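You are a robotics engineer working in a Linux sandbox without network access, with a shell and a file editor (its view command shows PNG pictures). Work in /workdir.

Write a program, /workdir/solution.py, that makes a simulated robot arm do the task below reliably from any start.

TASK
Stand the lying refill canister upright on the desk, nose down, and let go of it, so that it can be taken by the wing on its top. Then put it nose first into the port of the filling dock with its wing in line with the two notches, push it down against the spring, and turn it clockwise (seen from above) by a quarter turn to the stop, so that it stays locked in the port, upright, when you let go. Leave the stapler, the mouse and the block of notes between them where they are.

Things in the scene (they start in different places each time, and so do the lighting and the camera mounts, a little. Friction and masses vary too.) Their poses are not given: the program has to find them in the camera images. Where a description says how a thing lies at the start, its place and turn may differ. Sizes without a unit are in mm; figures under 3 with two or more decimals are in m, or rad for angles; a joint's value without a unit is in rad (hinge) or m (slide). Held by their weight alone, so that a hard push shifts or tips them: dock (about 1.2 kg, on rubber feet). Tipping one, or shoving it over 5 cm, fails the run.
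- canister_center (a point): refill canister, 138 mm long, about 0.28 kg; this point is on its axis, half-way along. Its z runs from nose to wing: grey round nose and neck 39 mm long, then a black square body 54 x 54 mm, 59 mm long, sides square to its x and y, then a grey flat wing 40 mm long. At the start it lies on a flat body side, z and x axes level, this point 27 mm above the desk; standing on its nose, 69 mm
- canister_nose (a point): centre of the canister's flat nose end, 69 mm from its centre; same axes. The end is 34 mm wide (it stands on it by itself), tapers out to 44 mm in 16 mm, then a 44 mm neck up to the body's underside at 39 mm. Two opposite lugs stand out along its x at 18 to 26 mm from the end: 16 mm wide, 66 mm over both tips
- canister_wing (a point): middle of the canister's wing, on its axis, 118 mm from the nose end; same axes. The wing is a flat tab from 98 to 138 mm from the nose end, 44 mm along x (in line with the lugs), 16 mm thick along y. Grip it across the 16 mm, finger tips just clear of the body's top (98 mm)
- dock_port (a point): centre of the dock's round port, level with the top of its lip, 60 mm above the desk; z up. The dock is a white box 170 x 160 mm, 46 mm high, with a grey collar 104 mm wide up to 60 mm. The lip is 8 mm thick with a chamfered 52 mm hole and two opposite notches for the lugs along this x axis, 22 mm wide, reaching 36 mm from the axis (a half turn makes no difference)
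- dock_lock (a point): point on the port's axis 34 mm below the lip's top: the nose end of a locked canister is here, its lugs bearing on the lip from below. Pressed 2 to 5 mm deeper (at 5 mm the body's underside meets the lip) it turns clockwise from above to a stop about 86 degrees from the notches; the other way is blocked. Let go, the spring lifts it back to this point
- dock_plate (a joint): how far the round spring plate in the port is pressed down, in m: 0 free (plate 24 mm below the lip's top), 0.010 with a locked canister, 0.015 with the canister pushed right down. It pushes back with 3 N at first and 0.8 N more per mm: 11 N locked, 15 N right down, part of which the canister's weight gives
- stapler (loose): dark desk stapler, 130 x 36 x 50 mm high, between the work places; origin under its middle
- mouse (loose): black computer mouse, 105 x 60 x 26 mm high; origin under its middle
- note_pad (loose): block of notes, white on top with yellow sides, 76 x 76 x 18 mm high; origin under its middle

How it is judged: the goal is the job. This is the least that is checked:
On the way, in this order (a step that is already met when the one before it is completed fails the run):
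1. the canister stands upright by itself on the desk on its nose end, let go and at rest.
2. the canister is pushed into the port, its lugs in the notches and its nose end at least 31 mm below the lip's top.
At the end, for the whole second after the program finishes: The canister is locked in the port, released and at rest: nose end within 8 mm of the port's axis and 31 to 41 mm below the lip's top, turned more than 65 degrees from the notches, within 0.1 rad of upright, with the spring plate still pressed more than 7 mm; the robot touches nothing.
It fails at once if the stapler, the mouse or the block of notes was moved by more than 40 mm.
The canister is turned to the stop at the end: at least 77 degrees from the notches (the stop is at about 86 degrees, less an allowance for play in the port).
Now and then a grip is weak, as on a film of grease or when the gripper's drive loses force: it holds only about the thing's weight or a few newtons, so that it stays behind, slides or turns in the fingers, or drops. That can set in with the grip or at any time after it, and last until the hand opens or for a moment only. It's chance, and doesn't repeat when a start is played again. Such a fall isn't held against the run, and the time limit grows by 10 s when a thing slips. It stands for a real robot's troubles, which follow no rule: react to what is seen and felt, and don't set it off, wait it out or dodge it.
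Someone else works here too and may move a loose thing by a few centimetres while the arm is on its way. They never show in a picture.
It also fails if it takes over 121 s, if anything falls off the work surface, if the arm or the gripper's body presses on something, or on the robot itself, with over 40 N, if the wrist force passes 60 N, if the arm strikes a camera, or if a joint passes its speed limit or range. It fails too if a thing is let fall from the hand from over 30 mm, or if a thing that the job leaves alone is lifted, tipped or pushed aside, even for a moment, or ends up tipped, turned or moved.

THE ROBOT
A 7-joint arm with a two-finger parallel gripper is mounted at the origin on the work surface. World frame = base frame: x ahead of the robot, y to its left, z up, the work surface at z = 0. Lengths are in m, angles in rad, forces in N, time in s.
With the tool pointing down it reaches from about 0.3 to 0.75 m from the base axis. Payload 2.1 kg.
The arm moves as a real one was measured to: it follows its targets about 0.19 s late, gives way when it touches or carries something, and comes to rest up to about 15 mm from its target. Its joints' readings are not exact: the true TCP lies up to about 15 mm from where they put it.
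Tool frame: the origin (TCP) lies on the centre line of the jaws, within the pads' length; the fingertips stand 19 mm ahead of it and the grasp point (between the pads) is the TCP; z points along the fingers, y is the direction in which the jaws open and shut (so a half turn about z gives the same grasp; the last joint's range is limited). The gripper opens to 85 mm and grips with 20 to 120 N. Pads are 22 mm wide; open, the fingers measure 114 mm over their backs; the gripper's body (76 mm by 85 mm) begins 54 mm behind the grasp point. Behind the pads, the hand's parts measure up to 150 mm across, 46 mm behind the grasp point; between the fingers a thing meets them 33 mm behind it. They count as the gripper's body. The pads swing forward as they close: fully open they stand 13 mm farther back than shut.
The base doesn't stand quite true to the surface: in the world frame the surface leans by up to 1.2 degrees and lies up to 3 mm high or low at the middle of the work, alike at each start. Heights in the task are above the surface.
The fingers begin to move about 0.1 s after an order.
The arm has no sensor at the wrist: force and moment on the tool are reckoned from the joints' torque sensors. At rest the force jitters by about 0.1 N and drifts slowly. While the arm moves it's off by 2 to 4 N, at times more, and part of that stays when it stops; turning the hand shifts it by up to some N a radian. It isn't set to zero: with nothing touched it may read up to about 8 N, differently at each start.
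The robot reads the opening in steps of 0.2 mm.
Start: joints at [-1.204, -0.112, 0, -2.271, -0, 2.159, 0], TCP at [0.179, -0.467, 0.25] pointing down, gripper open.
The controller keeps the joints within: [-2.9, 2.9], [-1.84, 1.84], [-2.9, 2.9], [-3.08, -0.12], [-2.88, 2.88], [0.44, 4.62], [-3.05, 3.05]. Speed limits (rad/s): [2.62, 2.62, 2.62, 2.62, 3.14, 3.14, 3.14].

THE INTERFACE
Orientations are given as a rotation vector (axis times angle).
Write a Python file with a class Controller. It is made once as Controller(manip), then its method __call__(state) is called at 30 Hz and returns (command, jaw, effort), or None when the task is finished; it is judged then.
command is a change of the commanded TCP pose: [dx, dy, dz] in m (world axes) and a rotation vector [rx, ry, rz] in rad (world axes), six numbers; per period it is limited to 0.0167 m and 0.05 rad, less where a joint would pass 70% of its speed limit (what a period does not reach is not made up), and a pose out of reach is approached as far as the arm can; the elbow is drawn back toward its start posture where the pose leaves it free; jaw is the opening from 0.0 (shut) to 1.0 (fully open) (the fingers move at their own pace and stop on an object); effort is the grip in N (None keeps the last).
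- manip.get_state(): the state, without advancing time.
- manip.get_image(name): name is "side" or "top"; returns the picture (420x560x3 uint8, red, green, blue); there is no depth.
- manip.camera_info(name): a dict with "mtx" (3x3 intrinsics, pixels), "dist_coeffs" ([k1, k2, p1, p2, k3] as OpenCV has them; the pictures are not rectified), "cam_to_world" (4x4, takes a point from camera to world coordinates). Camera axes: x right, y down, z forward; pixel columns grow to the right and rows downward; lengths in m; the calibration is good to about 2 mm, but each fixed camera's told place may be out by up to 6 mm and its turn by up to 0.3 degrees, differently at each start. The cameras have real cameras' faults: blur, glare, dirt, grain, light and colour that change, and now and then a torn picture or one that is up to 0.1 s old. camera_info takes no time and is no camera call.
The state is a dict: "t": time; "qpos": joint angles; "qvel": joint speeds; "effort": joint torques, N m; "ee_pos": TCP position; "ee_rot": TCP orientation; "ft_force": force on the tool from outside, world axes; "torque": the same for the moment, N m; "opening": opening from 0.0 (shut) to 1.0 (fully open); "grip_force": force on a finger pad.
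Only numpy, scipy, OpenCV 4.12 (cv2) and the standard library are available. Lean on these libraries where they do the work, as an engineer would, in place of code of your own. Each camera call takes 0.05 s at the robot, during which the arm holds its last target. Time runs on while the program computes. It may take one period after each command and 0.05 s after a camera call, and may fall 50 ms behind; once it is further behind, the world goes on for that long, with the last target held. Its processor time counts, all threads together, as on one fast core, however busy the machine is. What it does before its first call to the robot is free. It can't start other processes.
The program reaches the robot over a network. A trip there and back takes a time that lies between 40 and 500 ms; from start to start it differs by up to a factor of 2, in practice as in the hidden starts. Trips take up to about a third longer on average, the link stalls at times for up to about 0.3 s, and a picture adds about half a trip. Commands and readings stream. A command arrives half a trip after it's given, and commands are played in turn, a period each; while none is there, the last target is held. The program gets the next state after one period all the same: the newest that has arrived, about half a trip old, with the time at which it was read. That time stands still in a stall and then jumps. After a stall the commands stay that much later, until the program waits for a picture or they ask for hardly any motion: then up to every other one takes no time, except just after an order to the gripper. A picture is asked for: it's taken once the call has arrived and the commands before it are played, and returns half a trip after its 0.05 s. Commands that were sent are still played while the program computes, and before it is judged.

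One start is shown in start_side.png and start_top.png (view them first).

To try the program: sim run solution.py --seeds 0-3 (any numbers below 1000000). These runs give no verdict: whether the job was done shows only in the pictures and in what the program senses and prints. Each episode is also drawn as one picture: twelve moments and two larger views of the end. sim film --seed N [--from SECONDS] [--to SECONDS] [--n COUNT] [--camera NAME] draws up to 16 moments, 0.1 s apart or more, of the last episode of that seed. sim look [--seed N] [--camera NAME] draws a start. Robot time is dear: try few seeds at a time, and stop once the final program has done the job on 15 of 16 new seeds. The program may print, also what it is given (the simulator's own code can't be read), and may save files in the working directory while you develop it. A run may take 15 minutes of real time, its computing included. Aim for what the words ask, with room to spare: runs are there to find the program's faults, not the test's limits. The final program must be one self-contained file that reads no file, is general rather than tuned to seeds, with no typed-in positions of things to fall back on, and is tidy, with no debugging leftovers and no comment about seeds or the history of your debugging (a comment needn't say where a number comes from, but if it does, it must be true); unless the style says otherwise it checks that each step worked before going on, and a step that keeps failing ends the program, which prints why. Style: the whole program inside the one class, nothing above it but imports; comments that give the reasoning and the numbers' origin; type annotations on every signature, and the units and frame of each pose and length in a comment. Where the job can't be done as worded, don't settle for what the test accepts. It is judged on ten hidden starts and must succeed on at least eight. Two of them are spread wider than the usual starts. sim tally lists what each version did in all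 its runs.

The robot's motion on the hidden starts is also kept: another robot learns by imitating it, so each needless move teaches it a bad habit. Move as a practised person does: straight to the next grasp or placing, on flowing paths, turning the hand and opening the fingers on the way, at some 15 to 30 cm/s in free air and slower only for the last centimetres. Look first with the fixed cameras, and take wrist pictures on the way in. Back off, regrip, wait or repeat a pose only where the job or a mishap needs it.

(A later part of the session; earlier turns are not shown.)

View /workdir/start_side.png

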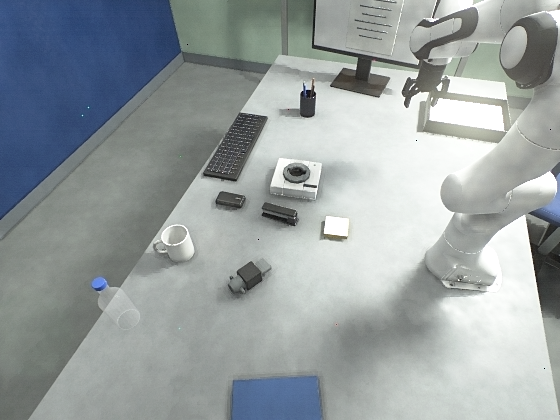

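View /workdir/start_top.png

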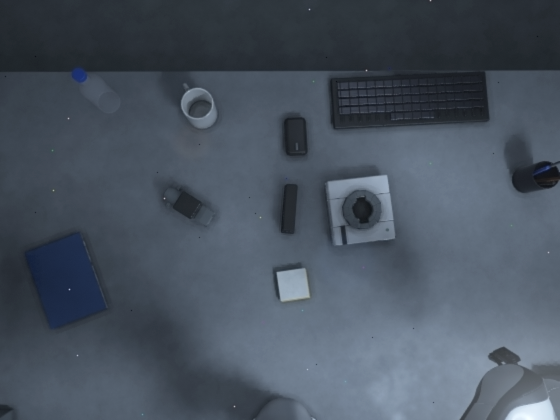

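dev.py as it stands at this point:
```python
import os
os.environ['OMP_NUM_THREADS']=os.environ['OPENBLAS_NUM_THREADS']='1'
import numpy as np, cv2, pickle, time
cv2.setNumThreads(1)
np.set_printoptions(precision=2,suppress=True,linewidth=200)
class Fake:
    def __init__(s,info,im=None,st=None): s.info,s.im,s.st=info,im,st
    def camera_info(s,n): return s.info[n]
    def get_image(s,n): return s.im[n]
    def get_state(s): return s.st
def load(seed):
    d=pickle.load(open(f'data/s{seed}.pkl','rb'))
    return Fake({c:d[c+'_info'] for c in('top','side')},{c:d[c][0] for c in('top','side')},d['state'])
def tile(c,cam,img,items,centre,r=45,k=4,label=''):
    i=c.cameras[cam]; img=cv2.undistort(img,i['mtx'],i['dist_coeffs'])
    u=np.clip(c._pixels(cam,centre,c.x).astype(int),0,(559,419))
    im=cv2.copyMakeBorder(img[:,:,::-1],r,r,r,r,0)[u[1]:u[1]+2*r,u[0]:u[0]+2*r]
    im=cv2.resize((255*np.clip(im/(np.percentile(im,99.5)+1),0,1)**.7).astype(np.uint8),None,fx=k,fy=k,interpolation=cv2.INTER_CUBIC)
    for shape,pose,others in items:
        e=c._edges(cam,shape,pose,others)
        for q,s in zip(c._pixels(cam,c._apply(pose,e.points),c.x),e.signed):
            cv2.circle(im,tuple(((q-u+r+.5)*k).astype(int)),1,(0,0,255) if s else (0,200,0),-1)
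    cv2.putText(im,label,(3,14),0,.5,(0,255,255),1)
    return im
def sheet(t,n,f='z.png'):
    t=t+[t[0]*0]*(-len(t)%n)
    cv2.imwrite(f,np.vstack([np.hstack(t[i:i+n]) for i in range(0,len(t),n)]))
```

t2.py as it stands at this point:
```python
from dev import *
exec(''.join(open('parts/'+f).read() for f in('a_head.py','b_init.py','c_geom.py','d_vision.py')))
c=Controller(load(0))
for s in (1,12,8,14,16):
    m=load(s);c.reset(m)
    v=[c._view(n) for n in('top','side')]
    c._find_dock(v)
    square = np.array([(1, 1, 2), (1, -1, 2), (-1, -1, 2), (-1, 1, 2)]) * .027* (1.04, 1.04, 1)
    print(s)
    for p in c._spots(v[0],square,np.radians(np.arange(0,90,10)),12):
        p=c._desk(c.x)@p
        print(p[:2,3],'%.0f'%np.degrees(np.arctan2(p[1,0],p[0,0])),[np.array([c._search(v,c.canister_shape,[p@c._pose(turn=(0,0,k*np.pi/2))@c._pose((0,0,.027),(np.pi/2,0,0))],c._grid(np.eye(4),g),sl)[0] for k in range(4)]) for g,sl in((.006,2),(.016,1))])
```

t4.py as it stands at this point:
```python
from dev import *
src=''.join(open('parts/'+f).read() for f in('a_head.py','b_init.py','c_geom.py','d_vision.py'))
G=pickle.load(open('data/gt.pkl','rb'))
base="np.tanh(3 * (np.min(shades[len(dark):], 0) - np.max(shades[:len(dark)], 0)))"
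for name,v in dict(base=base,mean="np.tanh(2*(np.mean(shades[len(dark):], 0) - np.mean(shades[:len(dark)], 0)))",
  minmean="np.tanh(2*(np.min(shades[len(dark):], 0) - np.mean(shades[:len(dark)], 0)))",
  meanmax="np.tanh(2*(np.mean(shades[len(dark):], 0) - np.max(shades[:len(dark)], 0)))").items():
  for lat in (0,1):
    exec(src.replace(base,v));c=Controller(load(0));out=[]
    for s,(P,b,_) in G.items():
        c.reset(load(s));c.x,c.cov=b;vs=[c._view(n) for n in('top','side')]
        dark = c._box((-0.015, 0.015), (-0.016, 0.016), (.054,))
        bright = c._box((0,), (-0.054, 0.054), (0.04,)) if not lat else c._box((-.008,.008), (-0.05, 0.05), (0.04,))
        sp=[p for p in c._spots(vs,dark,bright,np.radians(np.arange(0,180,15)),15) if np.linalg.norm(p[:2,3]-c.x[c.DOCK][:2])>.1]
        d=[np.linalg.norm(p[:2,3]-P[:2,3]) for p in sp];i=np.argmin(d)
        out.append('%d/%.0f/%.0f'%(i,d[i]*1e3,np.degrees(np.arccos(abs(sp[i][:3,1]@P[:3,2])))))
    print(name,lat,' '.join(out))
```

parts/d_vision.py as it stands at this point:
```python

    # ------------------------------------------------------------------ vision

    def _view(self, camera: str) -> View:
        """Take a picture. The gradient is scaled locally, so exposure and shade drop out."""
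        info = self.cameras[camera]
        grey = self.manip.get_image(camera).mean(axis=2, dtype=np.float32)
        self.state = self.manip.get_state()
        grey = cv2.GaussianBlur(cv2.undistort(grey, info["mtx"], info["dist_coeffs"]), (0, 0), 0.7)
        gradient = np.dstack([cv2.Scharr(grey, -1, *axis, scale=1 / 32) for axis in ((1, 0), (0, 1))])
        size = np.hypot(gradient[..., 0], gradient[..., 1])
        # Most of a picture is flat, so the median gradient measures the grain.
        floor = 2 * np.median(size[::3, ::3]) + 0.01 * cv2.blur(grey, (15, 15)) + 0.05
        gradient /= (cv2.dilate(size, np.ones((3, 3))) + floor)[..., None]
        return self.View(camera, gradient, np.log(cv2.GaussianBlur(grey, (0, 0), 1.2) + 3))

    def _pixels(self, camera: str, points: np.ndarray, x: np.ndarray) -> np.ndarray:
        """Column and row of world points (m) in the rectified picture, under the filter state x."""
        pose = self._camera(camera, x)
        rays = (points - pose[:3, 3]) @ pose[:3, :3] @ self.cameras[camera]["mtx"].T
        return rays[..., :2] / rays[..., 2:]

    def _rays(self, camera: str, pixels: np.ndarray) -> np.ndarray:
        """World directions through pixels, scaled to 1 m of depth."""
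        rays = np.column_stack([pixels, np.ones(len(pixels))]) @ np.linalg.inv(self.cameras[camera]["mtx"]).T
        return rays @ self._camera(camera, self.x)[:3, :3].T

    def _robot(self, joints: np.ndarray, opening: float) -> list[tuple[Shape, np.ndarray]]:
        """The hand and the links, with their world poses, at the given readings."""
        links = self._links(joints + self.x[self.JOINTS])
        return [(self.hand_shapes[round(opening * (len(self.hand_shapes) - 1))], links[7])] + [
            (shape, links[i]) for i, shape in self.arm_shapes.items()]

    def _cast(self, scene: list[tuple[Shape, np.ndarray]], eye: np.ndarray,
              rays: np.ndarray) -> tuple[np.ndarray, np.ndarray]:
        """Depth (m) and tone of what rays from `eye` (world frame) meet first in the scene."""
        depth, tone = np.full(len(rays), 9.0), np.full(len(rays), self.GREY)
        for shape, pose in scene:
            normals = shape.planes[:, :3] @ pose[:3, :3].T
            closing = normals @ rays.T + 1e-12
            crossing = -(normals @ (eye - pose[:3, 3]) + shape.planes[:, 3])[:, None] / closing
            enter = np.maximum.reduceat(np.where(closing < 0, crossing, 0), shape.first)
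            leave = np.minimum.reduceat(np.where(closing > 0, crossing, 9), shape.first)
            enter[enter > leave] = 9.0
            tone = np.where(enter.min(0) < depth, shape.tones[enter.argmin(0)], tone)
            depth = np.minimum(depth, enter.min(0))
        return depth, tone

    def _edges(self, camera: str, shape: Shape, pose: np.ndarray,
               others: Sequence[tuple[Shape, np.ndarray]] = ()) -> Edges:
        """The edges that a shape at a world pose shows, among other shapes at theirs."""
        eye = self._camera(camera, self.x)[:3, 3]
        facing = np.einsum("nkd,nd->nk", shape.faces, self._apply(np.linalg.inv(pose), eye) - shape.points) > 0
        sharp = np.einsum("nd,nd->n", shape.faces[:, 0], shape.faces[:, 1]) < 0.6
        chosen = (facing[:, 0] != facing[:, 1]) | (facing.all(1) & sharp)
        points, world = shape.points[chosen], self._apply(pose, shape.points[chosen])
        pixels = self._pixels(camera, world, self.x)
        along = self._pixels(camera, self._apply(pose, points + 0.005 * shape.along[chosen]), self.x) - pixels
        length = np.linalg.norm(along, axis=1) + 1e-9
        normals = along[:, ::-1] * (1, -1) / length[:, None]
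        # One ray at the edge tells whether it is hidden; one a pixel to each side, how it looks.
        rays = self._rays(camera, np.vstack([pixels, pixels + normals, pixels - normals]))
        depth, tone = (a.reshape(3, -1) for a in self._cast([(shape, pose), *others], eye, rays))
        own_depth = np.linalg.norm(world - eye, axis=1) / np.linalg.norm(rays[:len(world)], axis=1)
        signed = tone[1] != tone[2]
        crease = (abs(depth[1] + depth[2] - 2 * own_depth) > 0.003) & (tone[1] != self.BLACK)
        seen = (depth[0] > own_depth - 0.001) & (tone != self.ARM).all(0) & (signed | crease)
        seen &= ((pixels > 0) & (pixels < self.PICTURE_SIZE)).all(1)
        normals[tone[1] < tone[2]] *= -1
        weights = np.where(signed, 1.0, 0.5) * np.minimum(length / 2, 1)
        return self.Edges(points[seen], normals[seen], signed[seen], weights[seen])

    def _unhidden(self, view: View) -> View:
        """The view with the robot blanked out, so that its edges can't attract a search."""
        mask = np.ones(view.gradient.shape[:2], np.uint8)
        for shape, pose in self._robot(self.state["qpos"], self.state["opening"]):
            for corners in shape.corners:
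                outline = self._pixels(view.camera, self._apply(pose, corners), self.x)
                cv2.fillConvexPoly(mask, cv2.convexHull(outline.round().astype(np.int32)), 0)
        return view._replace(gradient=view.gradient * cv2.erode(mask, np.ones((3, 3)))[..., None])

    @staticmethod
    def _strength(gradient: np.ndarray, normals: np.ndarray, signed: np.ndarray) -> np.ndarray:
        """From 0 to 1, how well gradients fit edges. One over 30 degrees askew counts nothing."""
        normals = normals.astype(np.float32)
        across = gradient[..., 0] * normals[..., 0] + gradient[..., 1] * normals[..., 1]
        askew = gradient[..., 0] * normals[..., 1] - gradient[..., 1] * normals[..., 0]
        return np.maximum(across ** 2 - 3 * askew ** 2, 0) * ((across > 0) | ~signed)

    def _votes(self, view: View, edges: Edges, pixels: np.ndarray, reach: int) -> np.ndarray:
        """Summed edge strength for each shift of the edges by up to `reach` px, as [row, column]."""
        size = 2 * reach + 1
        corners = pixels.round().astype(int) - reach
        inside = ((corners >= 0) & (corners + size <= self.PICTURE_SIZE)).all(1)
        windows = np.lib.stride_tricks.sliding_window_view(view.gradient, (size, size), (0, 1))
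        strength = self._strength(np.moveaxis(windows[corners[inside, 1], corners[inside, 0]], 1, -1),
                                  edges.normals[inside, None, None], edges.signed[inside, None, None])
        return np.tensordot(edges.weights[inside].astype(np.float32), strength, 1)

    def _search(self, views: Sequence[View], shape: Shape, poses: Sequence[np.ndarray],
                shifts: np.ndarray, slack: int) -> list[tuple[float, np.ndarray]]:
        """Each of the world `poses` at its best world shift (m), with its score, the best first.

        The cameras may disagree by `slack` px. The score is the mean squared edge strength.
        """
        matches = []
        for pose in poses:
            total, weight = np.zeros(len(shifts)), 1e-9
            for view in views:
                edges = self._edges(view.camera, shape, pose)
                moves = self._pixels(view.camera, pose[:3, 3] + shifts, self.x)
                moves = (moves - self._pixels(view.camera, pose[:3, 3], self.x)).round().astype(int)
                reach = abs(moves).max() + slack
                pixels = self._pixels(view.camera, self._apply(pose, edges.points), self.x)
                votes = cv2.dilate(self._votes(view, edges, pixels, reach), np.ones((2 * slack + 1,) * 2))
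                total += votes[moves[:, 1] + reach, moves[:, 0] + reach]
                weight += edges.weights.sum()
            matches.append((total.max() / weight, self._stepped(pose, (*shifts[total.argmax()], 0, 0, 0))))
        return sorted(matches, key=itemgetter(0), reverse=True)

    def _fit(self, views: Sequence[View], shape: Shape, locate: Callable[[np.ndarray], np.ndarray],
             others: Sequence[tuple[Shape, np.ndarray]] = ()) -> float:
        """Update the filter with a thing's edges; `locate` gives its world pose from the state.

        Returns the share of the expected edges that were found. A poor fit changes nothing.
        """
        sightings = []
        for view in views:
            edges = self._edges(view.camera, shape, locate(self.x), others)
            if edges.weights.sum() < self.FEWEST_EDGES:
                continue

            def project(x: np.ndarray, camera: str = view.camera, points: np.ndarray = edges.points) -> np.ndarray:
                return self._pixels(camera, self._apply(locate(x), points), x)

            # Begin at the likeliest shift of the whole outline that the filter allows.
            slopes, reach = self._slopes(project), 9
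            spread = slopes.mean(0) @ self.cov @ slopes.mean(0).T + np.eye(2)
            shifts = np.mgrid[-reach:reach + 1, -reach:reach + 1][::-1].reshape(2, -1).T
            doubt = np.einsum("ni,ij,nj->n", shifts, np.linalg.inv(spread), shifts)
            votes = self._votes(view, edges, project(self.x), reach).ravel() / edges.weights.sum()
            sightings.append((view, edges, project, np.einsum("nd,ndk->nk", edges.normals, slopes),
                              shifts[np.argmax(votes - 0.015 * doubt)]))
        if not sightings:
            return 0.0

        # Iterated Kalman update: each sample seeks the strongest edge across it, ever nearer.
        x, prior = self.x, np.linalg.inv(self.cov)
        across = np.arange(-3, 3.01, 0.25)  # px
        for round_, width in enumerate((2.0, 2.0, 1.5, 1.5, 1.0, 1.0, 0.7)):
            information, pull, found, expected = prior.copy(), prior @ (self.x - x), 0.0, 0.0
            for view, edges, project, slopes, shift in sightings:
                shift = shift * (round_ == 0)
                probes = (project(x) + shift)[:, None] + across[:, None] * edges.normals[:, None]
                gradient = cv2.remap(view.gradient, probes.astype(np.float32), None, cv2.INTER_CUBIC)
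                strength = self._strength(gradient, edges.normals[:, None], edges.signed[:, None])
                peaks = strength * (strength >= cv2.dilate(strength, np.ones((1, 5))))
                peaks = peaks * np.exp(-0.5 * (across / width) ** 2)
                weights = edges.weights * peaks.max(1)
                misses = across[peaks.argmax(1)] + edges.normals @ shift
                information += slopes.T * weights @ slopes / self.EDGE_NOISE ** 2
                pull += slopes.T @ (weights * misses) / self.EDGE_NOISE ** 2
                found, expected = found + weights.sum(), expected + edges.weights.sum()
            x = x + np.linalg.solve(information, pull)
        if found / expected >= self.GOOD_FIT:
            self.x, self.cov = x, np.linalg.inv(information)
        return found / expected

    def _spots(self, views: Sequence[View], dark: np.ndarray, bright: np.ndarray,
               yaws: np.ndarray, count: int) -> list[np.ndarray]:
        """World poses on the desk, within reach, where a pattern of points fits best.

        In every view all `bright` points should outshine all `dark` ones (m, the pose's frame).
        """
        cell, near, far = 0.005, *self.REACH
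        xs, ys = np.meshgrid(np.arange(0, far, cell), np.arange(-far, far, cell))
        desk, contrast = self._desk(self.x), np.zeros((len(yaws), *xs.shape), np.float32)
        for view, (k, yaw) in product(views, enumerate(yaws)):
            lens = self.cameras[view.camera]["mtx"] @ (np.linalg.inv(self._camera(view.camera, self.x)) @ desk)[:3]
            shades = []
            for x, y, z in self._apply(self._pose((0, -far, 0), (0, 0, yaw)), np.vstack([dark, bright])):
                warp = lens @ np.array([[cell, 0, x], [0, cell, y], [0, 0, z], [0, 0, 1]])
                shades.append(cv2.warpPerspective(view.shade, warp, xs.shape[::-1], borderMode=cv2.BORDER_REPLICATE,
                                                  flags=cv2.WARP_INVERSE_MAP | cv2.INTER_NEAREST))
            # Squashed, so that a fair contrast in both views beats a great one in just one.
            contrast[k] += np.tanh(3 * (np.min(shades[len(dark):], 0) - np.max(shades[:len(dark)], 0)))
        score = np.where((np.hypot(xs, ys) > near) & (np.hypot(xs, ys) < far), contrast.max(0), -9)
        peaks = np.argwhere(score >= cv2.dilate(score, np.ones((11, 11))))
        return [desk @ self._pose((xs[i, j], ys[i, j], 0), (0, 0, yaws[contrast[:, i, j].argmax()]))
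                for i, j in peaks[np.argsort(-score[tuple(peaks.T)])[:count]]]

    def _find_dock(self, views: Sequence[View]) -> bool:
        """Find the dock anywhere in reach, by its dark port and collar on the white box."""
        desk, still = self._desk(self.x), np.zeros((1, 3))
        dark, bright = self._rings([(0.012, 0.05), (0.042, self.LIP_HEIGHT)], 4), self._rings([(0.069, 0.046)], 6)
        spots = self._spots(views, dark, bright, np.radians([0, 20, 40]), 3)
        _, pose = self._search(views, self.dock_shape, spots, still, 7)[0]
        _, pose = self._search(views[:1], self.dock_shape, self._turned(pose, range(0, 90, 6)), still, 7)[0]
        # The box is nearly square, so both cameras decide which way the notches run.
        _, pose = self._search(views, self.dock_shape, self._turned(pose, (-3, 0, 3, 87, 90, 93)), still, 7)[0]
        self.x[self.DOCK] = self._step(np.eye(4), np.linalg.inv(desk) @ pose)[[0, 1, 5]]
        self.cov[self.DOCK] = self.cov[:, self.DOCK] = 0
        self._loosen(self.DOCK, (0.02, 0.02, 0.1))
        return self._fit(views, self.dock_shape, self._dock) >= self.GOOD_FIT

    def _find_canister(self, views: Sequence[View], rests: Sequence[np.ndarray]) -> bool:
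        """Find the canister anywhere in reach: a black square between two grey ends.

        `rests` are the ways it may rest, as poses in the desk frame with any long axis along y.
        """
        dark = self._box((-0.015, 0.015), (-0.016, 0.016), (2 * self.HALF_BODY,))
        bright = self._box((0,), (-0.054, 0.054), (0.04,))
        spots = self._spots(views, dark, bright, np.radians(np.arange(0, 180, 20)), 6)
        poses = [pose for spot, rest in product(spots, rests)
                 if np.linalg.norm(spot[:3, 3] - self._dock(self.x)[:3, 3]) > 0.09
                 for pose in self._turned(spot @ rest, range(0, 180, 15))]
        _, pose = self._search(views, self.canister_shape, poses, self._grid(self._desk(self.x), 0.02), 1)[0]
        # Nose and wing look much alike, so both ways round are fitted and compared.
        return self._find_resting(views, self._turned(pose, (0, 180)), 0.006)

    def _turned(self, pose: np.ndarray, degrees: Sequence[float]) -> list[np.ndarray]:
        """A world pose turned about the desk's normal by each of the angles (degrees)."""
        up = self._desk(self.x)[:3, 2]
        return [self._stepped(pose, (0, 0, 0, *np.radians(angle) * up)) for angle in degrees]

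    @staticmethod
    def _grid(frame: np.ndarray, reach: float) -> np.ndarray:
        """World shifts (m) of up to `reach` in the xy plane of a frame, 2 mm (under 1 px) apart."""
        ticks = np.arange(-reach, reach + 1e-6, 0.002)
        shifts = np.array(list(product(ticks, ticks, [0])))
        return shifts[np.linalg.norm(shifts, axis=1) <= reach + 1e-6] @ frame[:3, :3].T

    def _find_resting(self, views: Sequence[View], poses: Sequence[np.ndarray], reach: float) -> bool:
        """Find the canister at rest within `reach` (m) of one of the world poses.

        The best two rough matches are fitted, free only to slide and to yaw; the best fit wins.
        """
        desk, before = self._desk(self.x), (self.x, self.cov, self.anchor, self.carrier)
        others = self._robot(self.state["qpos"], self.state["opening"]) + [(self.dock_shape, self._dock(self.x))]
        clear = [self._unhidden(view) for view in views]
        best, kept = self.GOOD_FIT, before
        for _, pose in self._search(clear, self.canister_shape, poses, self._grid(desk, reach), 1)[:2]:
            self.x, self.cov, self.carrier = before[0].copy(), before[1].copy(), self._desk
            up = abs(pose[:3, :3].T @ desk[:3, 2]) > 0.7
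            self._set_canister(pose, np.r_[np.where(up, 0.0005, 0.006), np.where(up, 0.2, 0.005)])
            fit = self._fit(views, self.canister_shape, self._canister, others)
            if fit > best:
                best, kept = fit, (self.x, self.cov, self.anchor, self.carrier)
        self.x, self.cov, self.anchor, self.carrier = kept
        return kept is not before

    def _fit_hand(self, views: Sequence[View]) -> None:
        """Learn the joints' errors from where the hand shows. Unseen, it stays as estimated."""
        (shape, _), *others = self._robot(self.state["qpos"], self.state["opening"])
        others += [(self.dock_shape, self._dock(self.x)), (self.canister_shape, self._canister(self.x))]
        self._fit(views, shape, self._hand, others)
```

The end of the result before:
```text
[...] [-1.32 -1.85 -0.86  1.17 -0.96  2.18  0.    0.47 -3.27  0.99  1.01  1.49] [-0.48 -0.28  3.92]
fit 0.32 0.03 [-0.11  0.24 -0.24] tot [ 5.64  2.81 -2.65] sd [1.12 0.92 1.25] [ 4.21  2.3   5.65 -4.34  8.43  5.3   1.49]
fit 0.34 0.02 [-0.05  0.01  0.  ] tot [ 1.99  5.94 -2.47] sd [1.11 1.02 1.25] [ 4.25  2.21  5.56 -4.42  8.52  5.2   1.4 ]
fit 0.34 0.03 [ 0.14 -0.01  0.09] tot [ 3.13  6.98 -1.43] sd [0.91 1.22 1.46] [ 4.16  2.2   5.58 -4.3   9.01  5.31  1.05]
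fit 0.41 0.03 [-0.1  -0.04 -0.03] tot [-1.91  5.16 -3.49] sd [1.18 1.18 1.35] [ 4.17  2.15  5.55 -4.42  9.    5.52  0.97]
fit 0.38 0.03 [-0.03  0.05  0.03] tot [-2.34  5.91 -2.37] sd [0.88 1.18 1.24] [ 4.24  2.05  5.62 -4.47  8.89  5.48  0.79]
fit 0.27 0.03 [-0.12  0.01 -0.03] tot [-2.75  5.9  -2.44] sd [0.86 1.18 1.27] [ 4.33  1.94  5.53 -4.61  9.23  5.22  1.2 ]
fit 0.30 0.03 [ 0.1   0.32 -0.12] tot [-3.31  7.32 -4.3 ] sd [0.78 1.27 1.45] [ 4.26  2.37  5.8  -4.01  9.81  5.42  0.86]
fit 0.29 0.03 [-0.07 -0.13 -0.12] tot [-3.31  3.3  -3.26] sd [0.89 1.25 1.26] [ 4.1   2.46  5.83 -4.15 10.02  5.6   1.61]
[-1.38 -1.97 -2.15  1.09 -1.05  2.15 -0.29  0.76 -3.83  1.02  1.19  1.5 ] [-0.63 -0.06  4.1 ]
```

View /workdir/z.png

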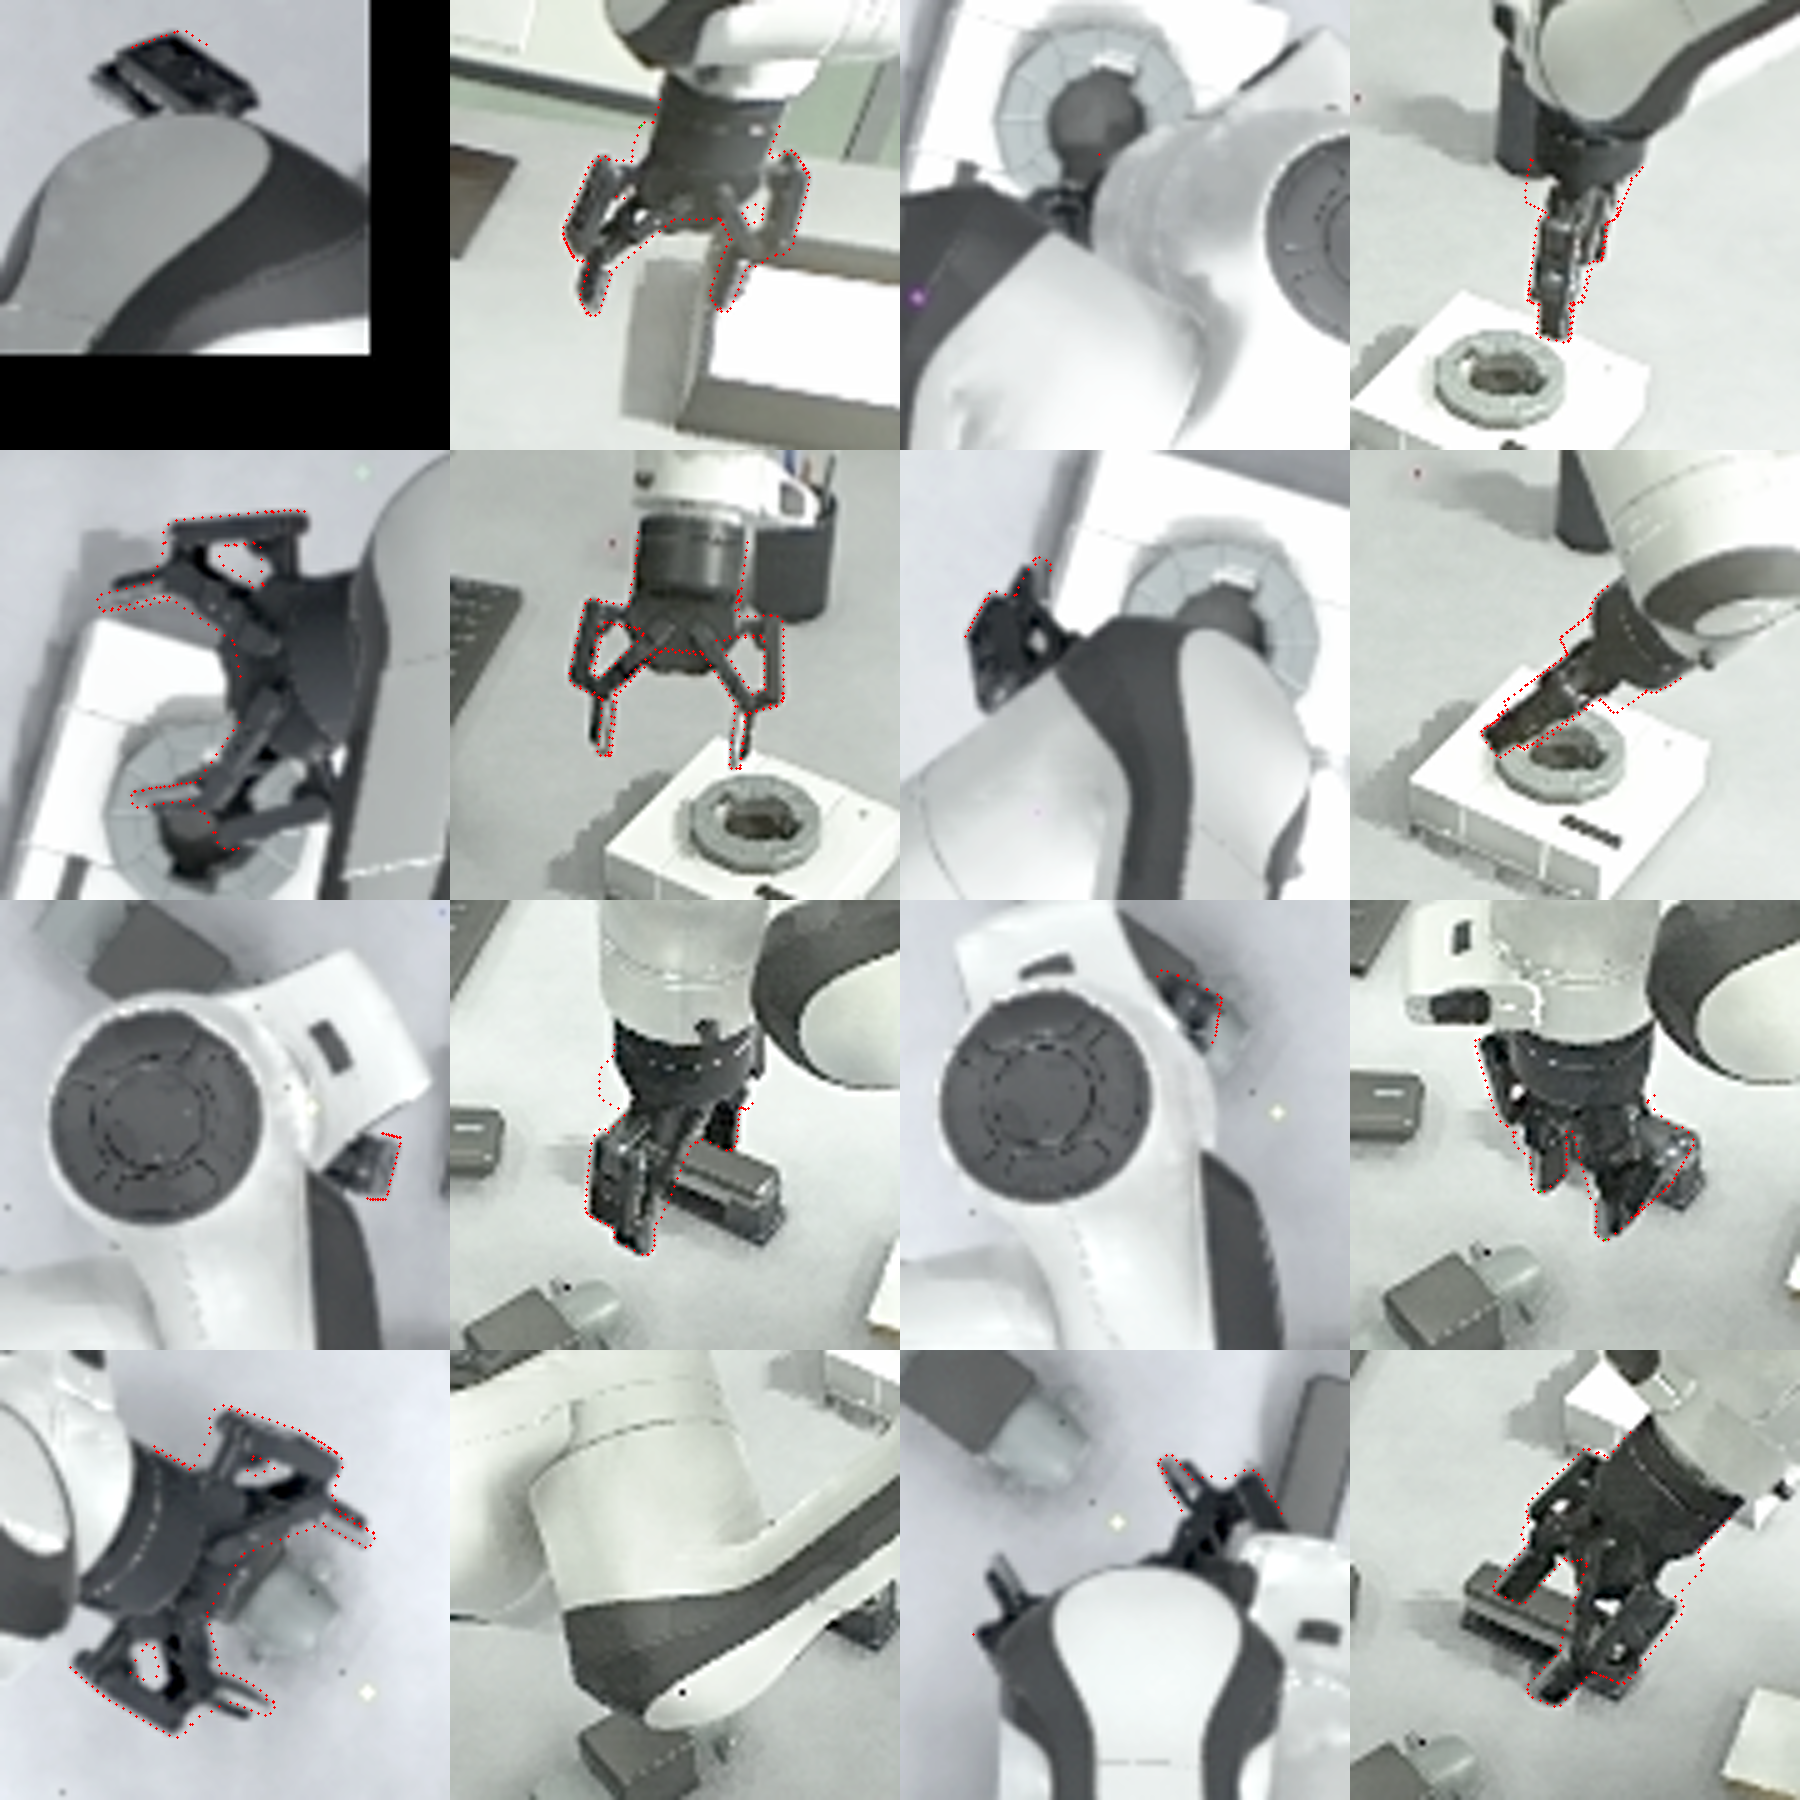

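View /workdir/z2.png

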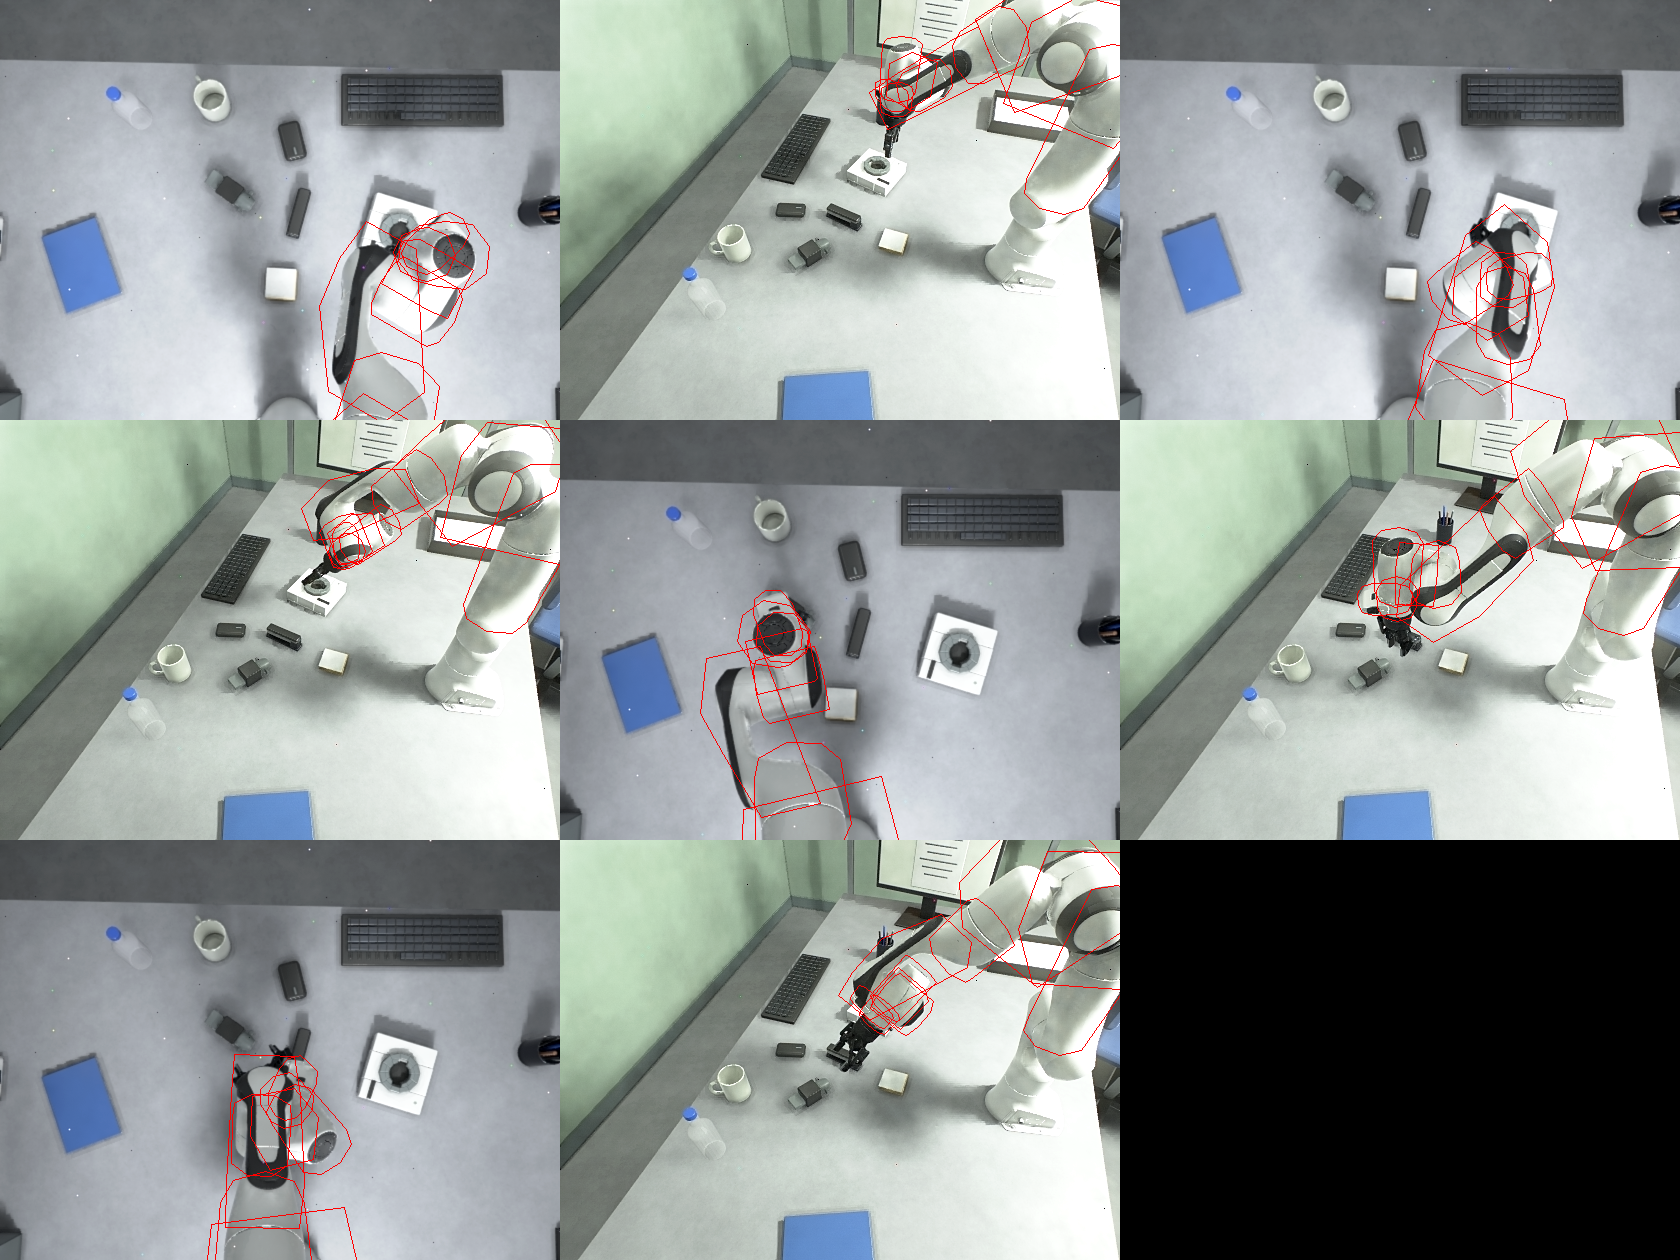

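```bash
cd /workdir; cat > t6.py <<'E'
from dev import *
exec(''.join(open('parts/'+f).read() for f in('a_head.py','b_init.py','c_geom.py','d_vision.py')))
C=Controller
def hand(P,gap):
        cls=C
        inner, outer = np.array([13.2, -82.7]), np.array([30.6, -88.7])
        swing = np.arcsin((500 * gap - 5.5) / 57.5)
        knuckle = inner + 57.5 * np.array([np.sin(swing), np.cos(swing)])
        crank = outer + 31.8 * np.array([np.sin(swing + 1.0), np.cos(swing + 1.0)])
        heel = knuckle + (18, -6.5)
        bars = ((inner, knuckle, P['b0']), (outer, crank, P['b1']), (crank, heel, P['b2']), (heel, knuckle, P['b3']))
        pin = cls._rings([(P['pin'], 0)], 8)[:, :2]
        finger = [np.array([(x, *p) for x in (-half, half) for p in np.vstack([a + pin, b + pin])])
                  for a, b, half in bars]
        finger.append(cls._box((-P['pw'], P['pw']), (500 * gap+P['pi'], 500 * gap + P['po']), knuckle[1] + (0, P['pl'])))
        palm = np.vstack([cls._box((-P['x0'], P['x0']), (-P['y0'], P['y0']), (-115,)),cls._box((-P['x1'], P['x1']), (-P['y1'], P['y1']), (P['z1'],)),
                          cls._box((-P['x2'], P['x2']), (-P['y2'], P['y2']), (P['z2'],))])
        solids = [cls._rings([(P['r'], -154), (P['r'], P['zc'])]), palm]
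        solids += [part * (1, side, 1) for part in finger for side in (1, -1)]
        return cls._shape([(solid, cls.BLACK) for solid in solids])
P=dict(b0=18,b1=9,b2=14,b3=13,pin=6,pw=11,pi=1,po=7.5,pl=44.5,x0=26,y0=26,x1=18,y1=38,z1=-88,x2=16,y2=17,z2=-66,r=37.5,zc=-112)
C.GOOD_FIT=.1
data=[]
for f in('data/e1_482897.pkl','data/e1_455052.pkl'):
    d=pickle.load(open(f,'rb'));m=Fake(d['info'],d['pics'][0],d['pics'][0]['st']);c=C(m)
    c.cov[c.JOINTS,c.JOINTS]*=2
    v=[c._view(n) for n in('top','side')];c._find_dock(v);c._find_canister(v,[c._pose((0,0,.027),(np.pi/2,0,0))])
    V=[]
    for p in d['pics']:
        m.im=p;m.st=p['st'];V.append(([c._view(n) for n in('top','side')],p['st']))
    data.append((c,V,c.cov.copy()))
def refit():
    for c,V,cov in data:
        c.hand_shapes=[hand(P,g) for g in np.linspace(0,.085,44)];c.cov=cov.copy()
        for v,st in V[::-1]: c.state=st;c._fit_hand(v)
        print(c.x[c.JOINTS]*1e3)
def score(P):
    H=hand(P,.085);a=b=0
    for c,V,_ in data:
        for vs,st in V:
            if st['opening']<.9: continue
            c.state=st;h=c._hand(c.x);o=c._robot(st['qpos'],1)[1:]
            for w in vs:
                e=c._edges(w.camera,H,h,o)
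                if not len(e.points): continue
                px=c._pixels(w.camera,c._apply(h,e.points),c.x)
                g=cv2.remap(w.gradient,px[None].astype(np.float32),None,cv2.INTER_CUBIC)[0]
                a+=c._strength(g,e.normals,e.signed)@e.weights;b+=e.weights.sum()
    return a/b
for it in range(4):
    refit();best=score(P);print(best)
    for k in P:
        for dl in((3,-3,1.5,-1.5) if it<2 else (1,-1,2,-2)):
            Q=dict(P);Q[k]+=dl
            if Q['po']-Q['pi']<2: continue
            s=score(Q)
            if s>best+2e-4: best,P=s,Q
    print(best,P)
E
cat > t7.py <<'E'
from dev import *
exec(''.join(open('parts/'+f).read() for f in('a_head.py','b_init.py','c_geom.py','d_vision.py')))
G=pickle.load(open('data/gt.pkl','rb'));Controller.GOOD_FIT=0.01
c=Controller(load(0));rest=c._pose((0,0,.027),(np.pi/2,0,0));of=c._fit;last=[0]
def fit(*a):
    last[0]=of(*a);return last[0]
c._fit=fit
for s,(P,b,_) in G.items():
    c.reset(load(s));c.x,c.cov=b[0].copy(),b[1].copy();vs=[c._view(n) for n in('top','side')]
    sp=[p for p in c._spots(vs,c._box((-0.015, 0.015), (-0.016, 0.016), (.054,)),c._box((0,), (-0.054, 0.054), (0.04,)),np.radians(np.arange(0,180,20)),6) if np.linalg.norm(p[:2,3]-c.x[c.DOCK][:2])>.09]
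    r=c._search(vs,c.canister_shape,[q for p in sp for q in c._turned(p@rest,range(0,180,15))],c._grid(np.eye(4),.02),1)
    o=[]
    for sc,p in r[:6]:
        t=[]
        for q in c._turned(p,(0,180)):
            c.x,c.cov=b[0].copy(),b[1].copy();c._find_resting(vs,[q],.006);Q=c._canister(c.x)
            ok='far' if np.linalg.norm((Q-P)[:3,3])>.03 else '%.0f'%np.degrees(np.arccos(min(1,Q[:3,2]@P[:3,2])))
            t.append('%s:%.2f'%(ok,last[0]))
        o.append('(%.2f %s)'%(sc,' '.join(t)))
    print(s,*o)
E
python3 t6.py & python3 t7.py > t7.log; wait; cat t7.log
```

```text
[ 1.61  1.88  5.61 -5.39 14.91  0.79  0.85]
[ 5.21  2.52  4.9  -7.11 11.52  3.17  2.09]
0.3473262491413247
0.4072087382012482 {'b0': 13.5, 'b1': 12, 'b2': 12.5, 'b3': 8.5, 'pin': 6, 'pw': 11, 'pi': 1, 'po': 6.0, 'pl': 41.5, 'x0': 21.5, 'y0': 21.5, 'x1': 16.5, 'y1': 38, 'z1': -86.5, 'x2': 19, 'y2': 20, 'z2': -61.5, 'r': 37.5, 'zc': -109}
[ 1.44  3.43  5.16 -2.02 16.91  1.41  1.14]
[ 4.9   4.36  4.66 -4.84 14.77  1.74  3.55]
0.41976539612145264
0.4435042495118851 {'b0': 13.5, 'b1': 12, 'b2': 11.0, 'b3': 8.5, 'pin': 6, 'pw': 11, 'pi': 1, 'po': 3.0, 'pl': 37.0, 'x0': 18.5, 'y0': 26.0, 'x1': 15.0, 'y1': 41, 'z1': -86.5, 'x2': 17.5, 'y2': 24.5, 'z2': -57.0, 'r': 37.5, 'zc': -110.5}
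[ 2.3   5.1   4.78 -0.18 16.56  1.26  2.42]
[ 5.25  5.6   4.25 -3.11 14.79  2.28  4.34]
0.44762107756974445
0.4541277985294321 {'b0': 12.5, 'b1': 12, 'b2': 11.0, 'b3': 7.5, 'pin': 6, 'pw': 11, 'pi': 1, 'po': 3.0, 'pl': 37.0, 'x0': 18.5, 'y0': 29.0, 'x1': 15.0, 'y1': 43, 'z1': -86.5, 'x2': 16.5, 'y2': 23.5, 'z2': -57.0, 'r': 37.5, 'zc': -110.5}
[ 3.09  5.17  4.19  0.29 16.51  0.92  3.14]
[ 5.68  5.87  3.94 -2.48 15.03  1.7   5.12]
0.4548132409240547
0.4551161626649212 {'b0': 12.5, 'b1': 12, 'b2': 11.0, 'b3': 7.5, 'pin': 6, 'pw': 11, 'pi': 1, 'po': 3.0, 'pl': 37.0, 'x0': 19.5, 'y0': 29.0, 'x1': 15.0, 'y1': 43, 'z1': -86.5, 'x2': 16.5, 'y2': 23.5, 'z2': -57.0, 'r': 37.5, 'zc': -110.5}
0 (0.25 180:0.25 0:0.28) (0.21 93:0.17 91:0.19) (0.21 far:0.22 far:0.19) (0.20 far:0.24 far:0.23) (0.19 far:0.18 far:0.16) (0.18 99:0.15 80:0.13)
1 (0.20 1:0.29 179:0.25) (0.20 far:0.19 far:0.21) (0.19 far:0.19 far:0.17) (0.17 far:0.20 far:0.17) (0.17 179:0.25 1:0.29) (0.17 far:0.18 far:0.15)
2 (0.23 0:0.25 180:0.22) (0.15 2:0.23 177:0.20) (0.15 far:0.22 far:0.13) (0.14 89:0.14 91:0.14) (0.13 far:0.11 far:0.17) (0.11 far:0.22 far:0.16)
3 (0.23 0:0.29 179:0.24) (0.22 far:0.22 far:0.19) (0.19 far:0.21 far:0.21) (0.18 180:0.24 0:0.30) (0.17 91:0.18 87:0.18) (0.17 88:0.18 93:0.18)
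4 (0.21 180:0.22 0:0.29) (0.18 far:0.20 far:0.18) (0.16 91:0.17 89:0.18) (0.16 174:0.16 0:0.27) (0.15 far:0.15 far:0.14) (0.15 far:0.21 far:0.22)
5 (0.21 0:0.27 179:0.23) (0.18 far:0.19 far:0.17) (0.17 175:0.19 1:0.27) (0.15 far:0.15 far:0.15) (0.15 far:0.18 far:0.11) (0.14 81:0.13 98:0.14)
6 (0.30 0:0.33 179:0.26) (0.21 91:0.20 88:0.18) (0.16 far:0.19 far:0.16) (0.14 far:0.21 far:0.25) (0.14 far:0.17 far:0.15) (0.13 far:0.16 far:0.16)
7 (0.26 1:0.31 178:0.28) (0.20 0:0.30 179:0.28) (0.17 87:0.17 93:0.16) (0.17 far:0.18 far:0.21) (0.16 far:0.17 far:0.19) (0.15 90:0.14 90:0.15)
8 (0.20 0:0.27 172:0.19) (0.19 179:0.22 1:0.28) (0.18 far:0.14 far:0.13) (0.14 89:0.15 90:0.14) (0.14 far:0.14 far:0.13) (0.14 far:0.20 far:0.15)
9 (0.24 0:0.31 180:0.24) (0.21 88:0.21 91:0.22) (0.20 far:0.24 far:0.21) (0.20 far:0.19 far:0.18) (0.19 far:0.23 far:0.20) (0.17 1:0.26 178:0.21)
10 (0.26 180:0.29 0:0.34) (0.20 far:0.18 far:0.18) (0.19 90:0.21 90:0.20) (0.17 177:0.24 2:0.29) (0.15 far:0.16 far:0.14) (0.15 4:0.24 176:0.22)
11 (0.25 0:0.27 180:0.18) (0.18 85:0.13 95:0.16) (0.16 1:0.24 177:0.18) (0.16 far:0.13 far:0.13) (0.15 far:0.14 far:0.11) (0.15 far:0.17 far:0.17)
12 (0.18 178:0.18 1:0.25) (0.16 175:0.16 1:0.26) (0.14 far:0.20 far:0.12) (0.13 94:0.13 84:0.12) (0.13 far:0.10 far:0.10) (0.12 90:0.13 90:0.14)
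13 (0.23 1:0.31 180:0.23) (0.16 0:0.29 179:0.21) (0.15 far:0.18 far:0.15) (0.14 far:0.16 far:0.18) (0.14 far:0.16 far:0.15) (0.13 far:0.15 far:0.13)
14 (0.21 180:0.26 0:0.32) (0.19 88:0.19 91:0.19) (0.14 173:0.16 1:0.26) (0.14 far:0.14 far:0.09) (0.13 far:0.20 far:0.14) (0.12 far:0.11 far:0.10)
15 (0.27 180:0.31 0:0.35) (0.21 far:0.21 far:0.16) (0.19 far:0.20 far:0.19) (0.19 178:0.27 1:0.31) (0.18 90:0.19 91:0.18) (0.16 2:0.25 175:0.21)
16 (0.25 180:0.29 0:0.33) (0.18 1:0.26 177:0.24) (0.17 89:0.18 91:0.19) (0.16 far:0.19 far:0.19) (0.15 far:0.17 far:0.15) (0.14 far:0.14 far:0.15)
17 (0.25 0:0.30 178:0.23) (0.18 far:0.17 far:0.18) (0.18 1:0.29 177:0.19) (0.16 far:0.15 far:0.15) (0.16 90:0.17 91:0.17) (0.15 far:0.16 far:0.18)
```

```bash
cd /workdir; sed -i "s/    for k in P:/    for k in [k for k in P if k not in('pl','pi','po')]:/; s/pi=1,po=7.5,pl=44.5/pi=1,po=6,pl=42/" t6.py
python3 - <<'E'
p='parts/d_vision.py';s=open(p).read()
s=s.replace('''    def _spots(''','''    def _likeness(self, views: Sequence[View], others: Sequence[tuple[Shape, np.ndarray]]) -> float:
        """How well the shades inside the canister's estimated outline follow its tones (-1 to 1)."""
        pose, likeness, count = self._canister(self.x), 0.0, 1e-9
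        for view in views:
            outline = self._pixels(view.camera, self._apply(pose, np.vstack(self.canister_shape.corners)), self.x)
            low, high = np.clip([outline.min(0), outline.max(0)], 0, self.PICTURE_SIZE).astype(int)
            pixels = np.mgrid[low[0]:high[0]:2, low[1]:high[1]:2].reshape(2, -1).T
            eye, rays = self._camera(view.camera, self.x)[:3, 3], self._rays(view.camera, pixels)
            depth, tones = self._cast([(self.canister_shape, pose)], eye, rays)
            seen = depth < self._cast(others, eye, rays)[0]
            shades, tones = view.shade[pixels[seen, 1], pixels[seen, 0]], tones[seen]
            weight = min(np.sum(tones == self.BLACK), np.sum(tones == self.GREY))
            if weight and shades.std():
                likeness, count = likeness + weight * np.corrcoef(shades, tones)[0, 1], count + weight
        return likeness / count

    def _spots(''')
open(p,'w').write(s)
s=open('t7.py').read()
s=s.replace("t.append('%s:%.2f'%(ok,last[0]))","t.append('%s:%.2f/%.2f'%(ok,last[0],c._likeness(vs,[])))").replace("r[:6]","r[:5]")
open('t7.py','w').write(s)
E
python3 t6.py | tail -5 & python3 t7.py > t7.log; wait; cat t7.log
```

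```text
0.4465633088181022 {'b0': 12.5, 'b1': 12, 'b2': 11.0, 'b3': 7.5, 'pin': 6, 'pw': 11, 'pi': 1, 'po': 6, 'pl': 42, 'x0': 19.5, 'y0': 24.5, 'x1': 16.0, 'y1': 41, 'z1': -86.0, 'x2': 16.5, 'y2': 25.5, 'z2': -60.0, 'r': 36.5, 'zc': -109.5}
[ 1.97  4.88  5.01  0.13 16.48  1.25  4.07]
[ 4.95  5.76  4.56 -2.22 15.93  0.34  4.33]
0.448295794151313
0.4486378889027157 {'b0': 12.5, 'b1': 12, 'b2': 11.0, 'b3': 7.5, 'pin': 6, 'pw': 11, 'pi': 1, 'po': 6, 'pl': 42, 'x0': 19.5, 'y0': 24.5, 'x1': 16.0, 'y1': 40, 'z1': -86.0, 'x2': 16.5, 'y2': 25.5, 'z2': -60.0, 'r': 36.5, 'zc': -109.5}
0 (0.25 180:0.25/0.79 0:0.28/0.80) (0.21 93:0.17/0.82 91:0.19/0.72) (0.21 far:0.22/0.50 far:0.19/0.47) (0.20 far:0.24/0.64 far:0.23/0.63) (0.19 far:0.18/0.21 far:0.16/0.20)
1 (0.20 1:0.29/0.74 179:0.25/0.73) (0.20 far:0.19/0.70 far:0.21/0.64) (0.19 far:0.19/0.52 far:0.17/0.49) (0.17 far:0.20/0.68 far:0.17/0.64) (0.17 179:0.25/0.74 1:0.29/0.75)
2 (0.23 0:0.25/0.73 180:0.22/0.73) (0.15 2:0.23/0.75 177:0.20/0.72) (0.15 far:0.22/0.20 far:0.13/0.27) (0.14 89:0.14/0.72 91:0.14/0.70) (0.13 far:0.11/0.56 far:0.17/0.59)
3 (0.23 0:0.29/0.78 179:0.24/0.74) (0.22 far:0.22/0.49 far:0.19/0.46) (0.19 far:0.21/0.75 far:0.21/0.71) (0.18 180:0.24/0.76 0:0.30/0.77) (0.17 91:0.18/0.75 87:0.18/0.71)
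4 (0.21 180:0.22/0.65 0:0.29/0.66) (0.18 far:0.20/0.53 far:0.18/0.52) (0.16 91:0.17/0.73 89:0.18/0.73) (0.16 174:0.16/0.68 0:0.27/0.65) (0.15 far:0.15/0.62 far:0.14/0.64)
5 (0.21 0:0.27/0.83 179:0.23/0.80) (0.18 far:0.19/0.31 far:0.17/0.31) (0.17 175:0.19/0.80 1:0.27/0.83) (0.15 far:0.15/0.27 far:0.15/0.30) (0.15 far:0.18/0.08 far:0.11/0.13)
6 (0.30 0:0.33/0.75 179:0.26/0.74) (0.21 91:0.20/0.77 88:0.18/0.73) (0.16 far:0.19/-0.14 far:0.16/-0.05) (0.14 far:0.21/-0.36 far:0.25/-0.39) (0.14 far:0.17/0.65 far:0.15/0.56)
7 (0.26 1:0.31/0.85 178:0.28/0.86) (0.20 0:0.30/0.85 179:0.28/0.84) (0.17 87:0.17/0.81 93:0.16/0.78) (0.17 far:0.18/0.12 far:0.21/-0.31) (0.16 far:0.17/0.15 far:0.19/-0.14)
8 (0.20 0:0.27/0.79 172:0.19/0.76) (0.19 179:0.22/0.74 1:0.28/0.78) (0.18 far:0.14/0.15 far:0.13/0.12) (0.14 89:0.15/0.72 90:0.14/0.70) (0.14 far:0.14/0.32 far:0.13/0.39)
9 (0.24 0:0.31/0.79 180:0.24/0.77) (0.21 88:0.21/0.71 91:0.22/0.72) (0.20 far:0.24/0.53 far:0.21/0.46) (0.20 far:0.19/0.72 far:0.18/0.68) (0.19 far:0.23/0.30 far:0.20/0.25)
10 (0.26 180:0.29/0.78 0:0.34/0.79) (0.20 far:0.18/-0.01 far:0.18/0.02) (0.19 90:0.21/0.72 90:0.20/0.69) (0.17 177:0.24/0.80 2:0.29/0.80) (0.15 far:0.16/0.78 far:0.14/0.75)
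11 (0.25 0:0.27/0.81 180:0.18/0.77) (0.18 85:0.13/0.80 95:0.16/0.76) (0.16 1:0.24/0.80 177:0.18/0.76) (0.16 far:0.13/0.17 far:0.13/0.15) (0.15 far:0.14/0.64 far:0.11/0.61)
12 (0.18 178:0.18/0.72 1:0.25/0.72) (0.16 175:0.16/0.68 1:0.26/0.71) (0.14 far:0.20/0.26 far:0.12/0.21) (0.13 94:0.13/0.72 84:0.12/0.72) (0.13 far:0.10/0.42 far:0.10/0.40)
13 (0.23 1:0.31/0.81 180:0.23/0.80) (0.16 0:0.29/0.80 179:0.21/0.80) (0.15 far:0.18/0.30 far:0.15/0.30) (0.14 far:0.16/0.52 far:0.18/0.50) (0.14 far:0.16/0.55 far:0.15/0.52)
14 (0.21 180:0.26/0.77 0:0.32/0.80) (0.19 88:0.19/0.81 91:0.19/0.82) (0.14 173:0.16/0.78 1:0.26/0.80) (0.14 far:0.14/0.22 far:0.09/0.23) (0.13 far:0.20/0.35 far:0.14/0.42)
15 (0.27 180:0.31/0.84 0:0.35/0.85) (0.21 far:0.21/0.51 far:0.16/0.44) (0.19 far:0.20/0.73 far:0.19/0.71) (0.19 178:0.27/0.84 1:0.31/0.85) (0.18 90:0.19/0.63 91:0.18/0.57)
16 (0.25 180:0.29/0.77 0:0.33/0.80) (0.18 1:0.26/0.78 177:0.24/0.75) (0.17 89:0.18/0.63 91:0.19/0.70) (0.16 far:0.19/0.46 far:0.19/0.45) (0.15 far:0.17/0.54 far:0.15/0.46)
17 (0.25 0:0.30/0.75 178:0.23/0.71) (0.18 far:0.17/0.22 far:0.18/0.18) (0.18 1:0.29/0.74 177:0.19/0.69) (0.16 far:0.15/0.58 far:0.15/0.65) (0.16 90:0.17/0.73 91:0.17/0.71)
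```

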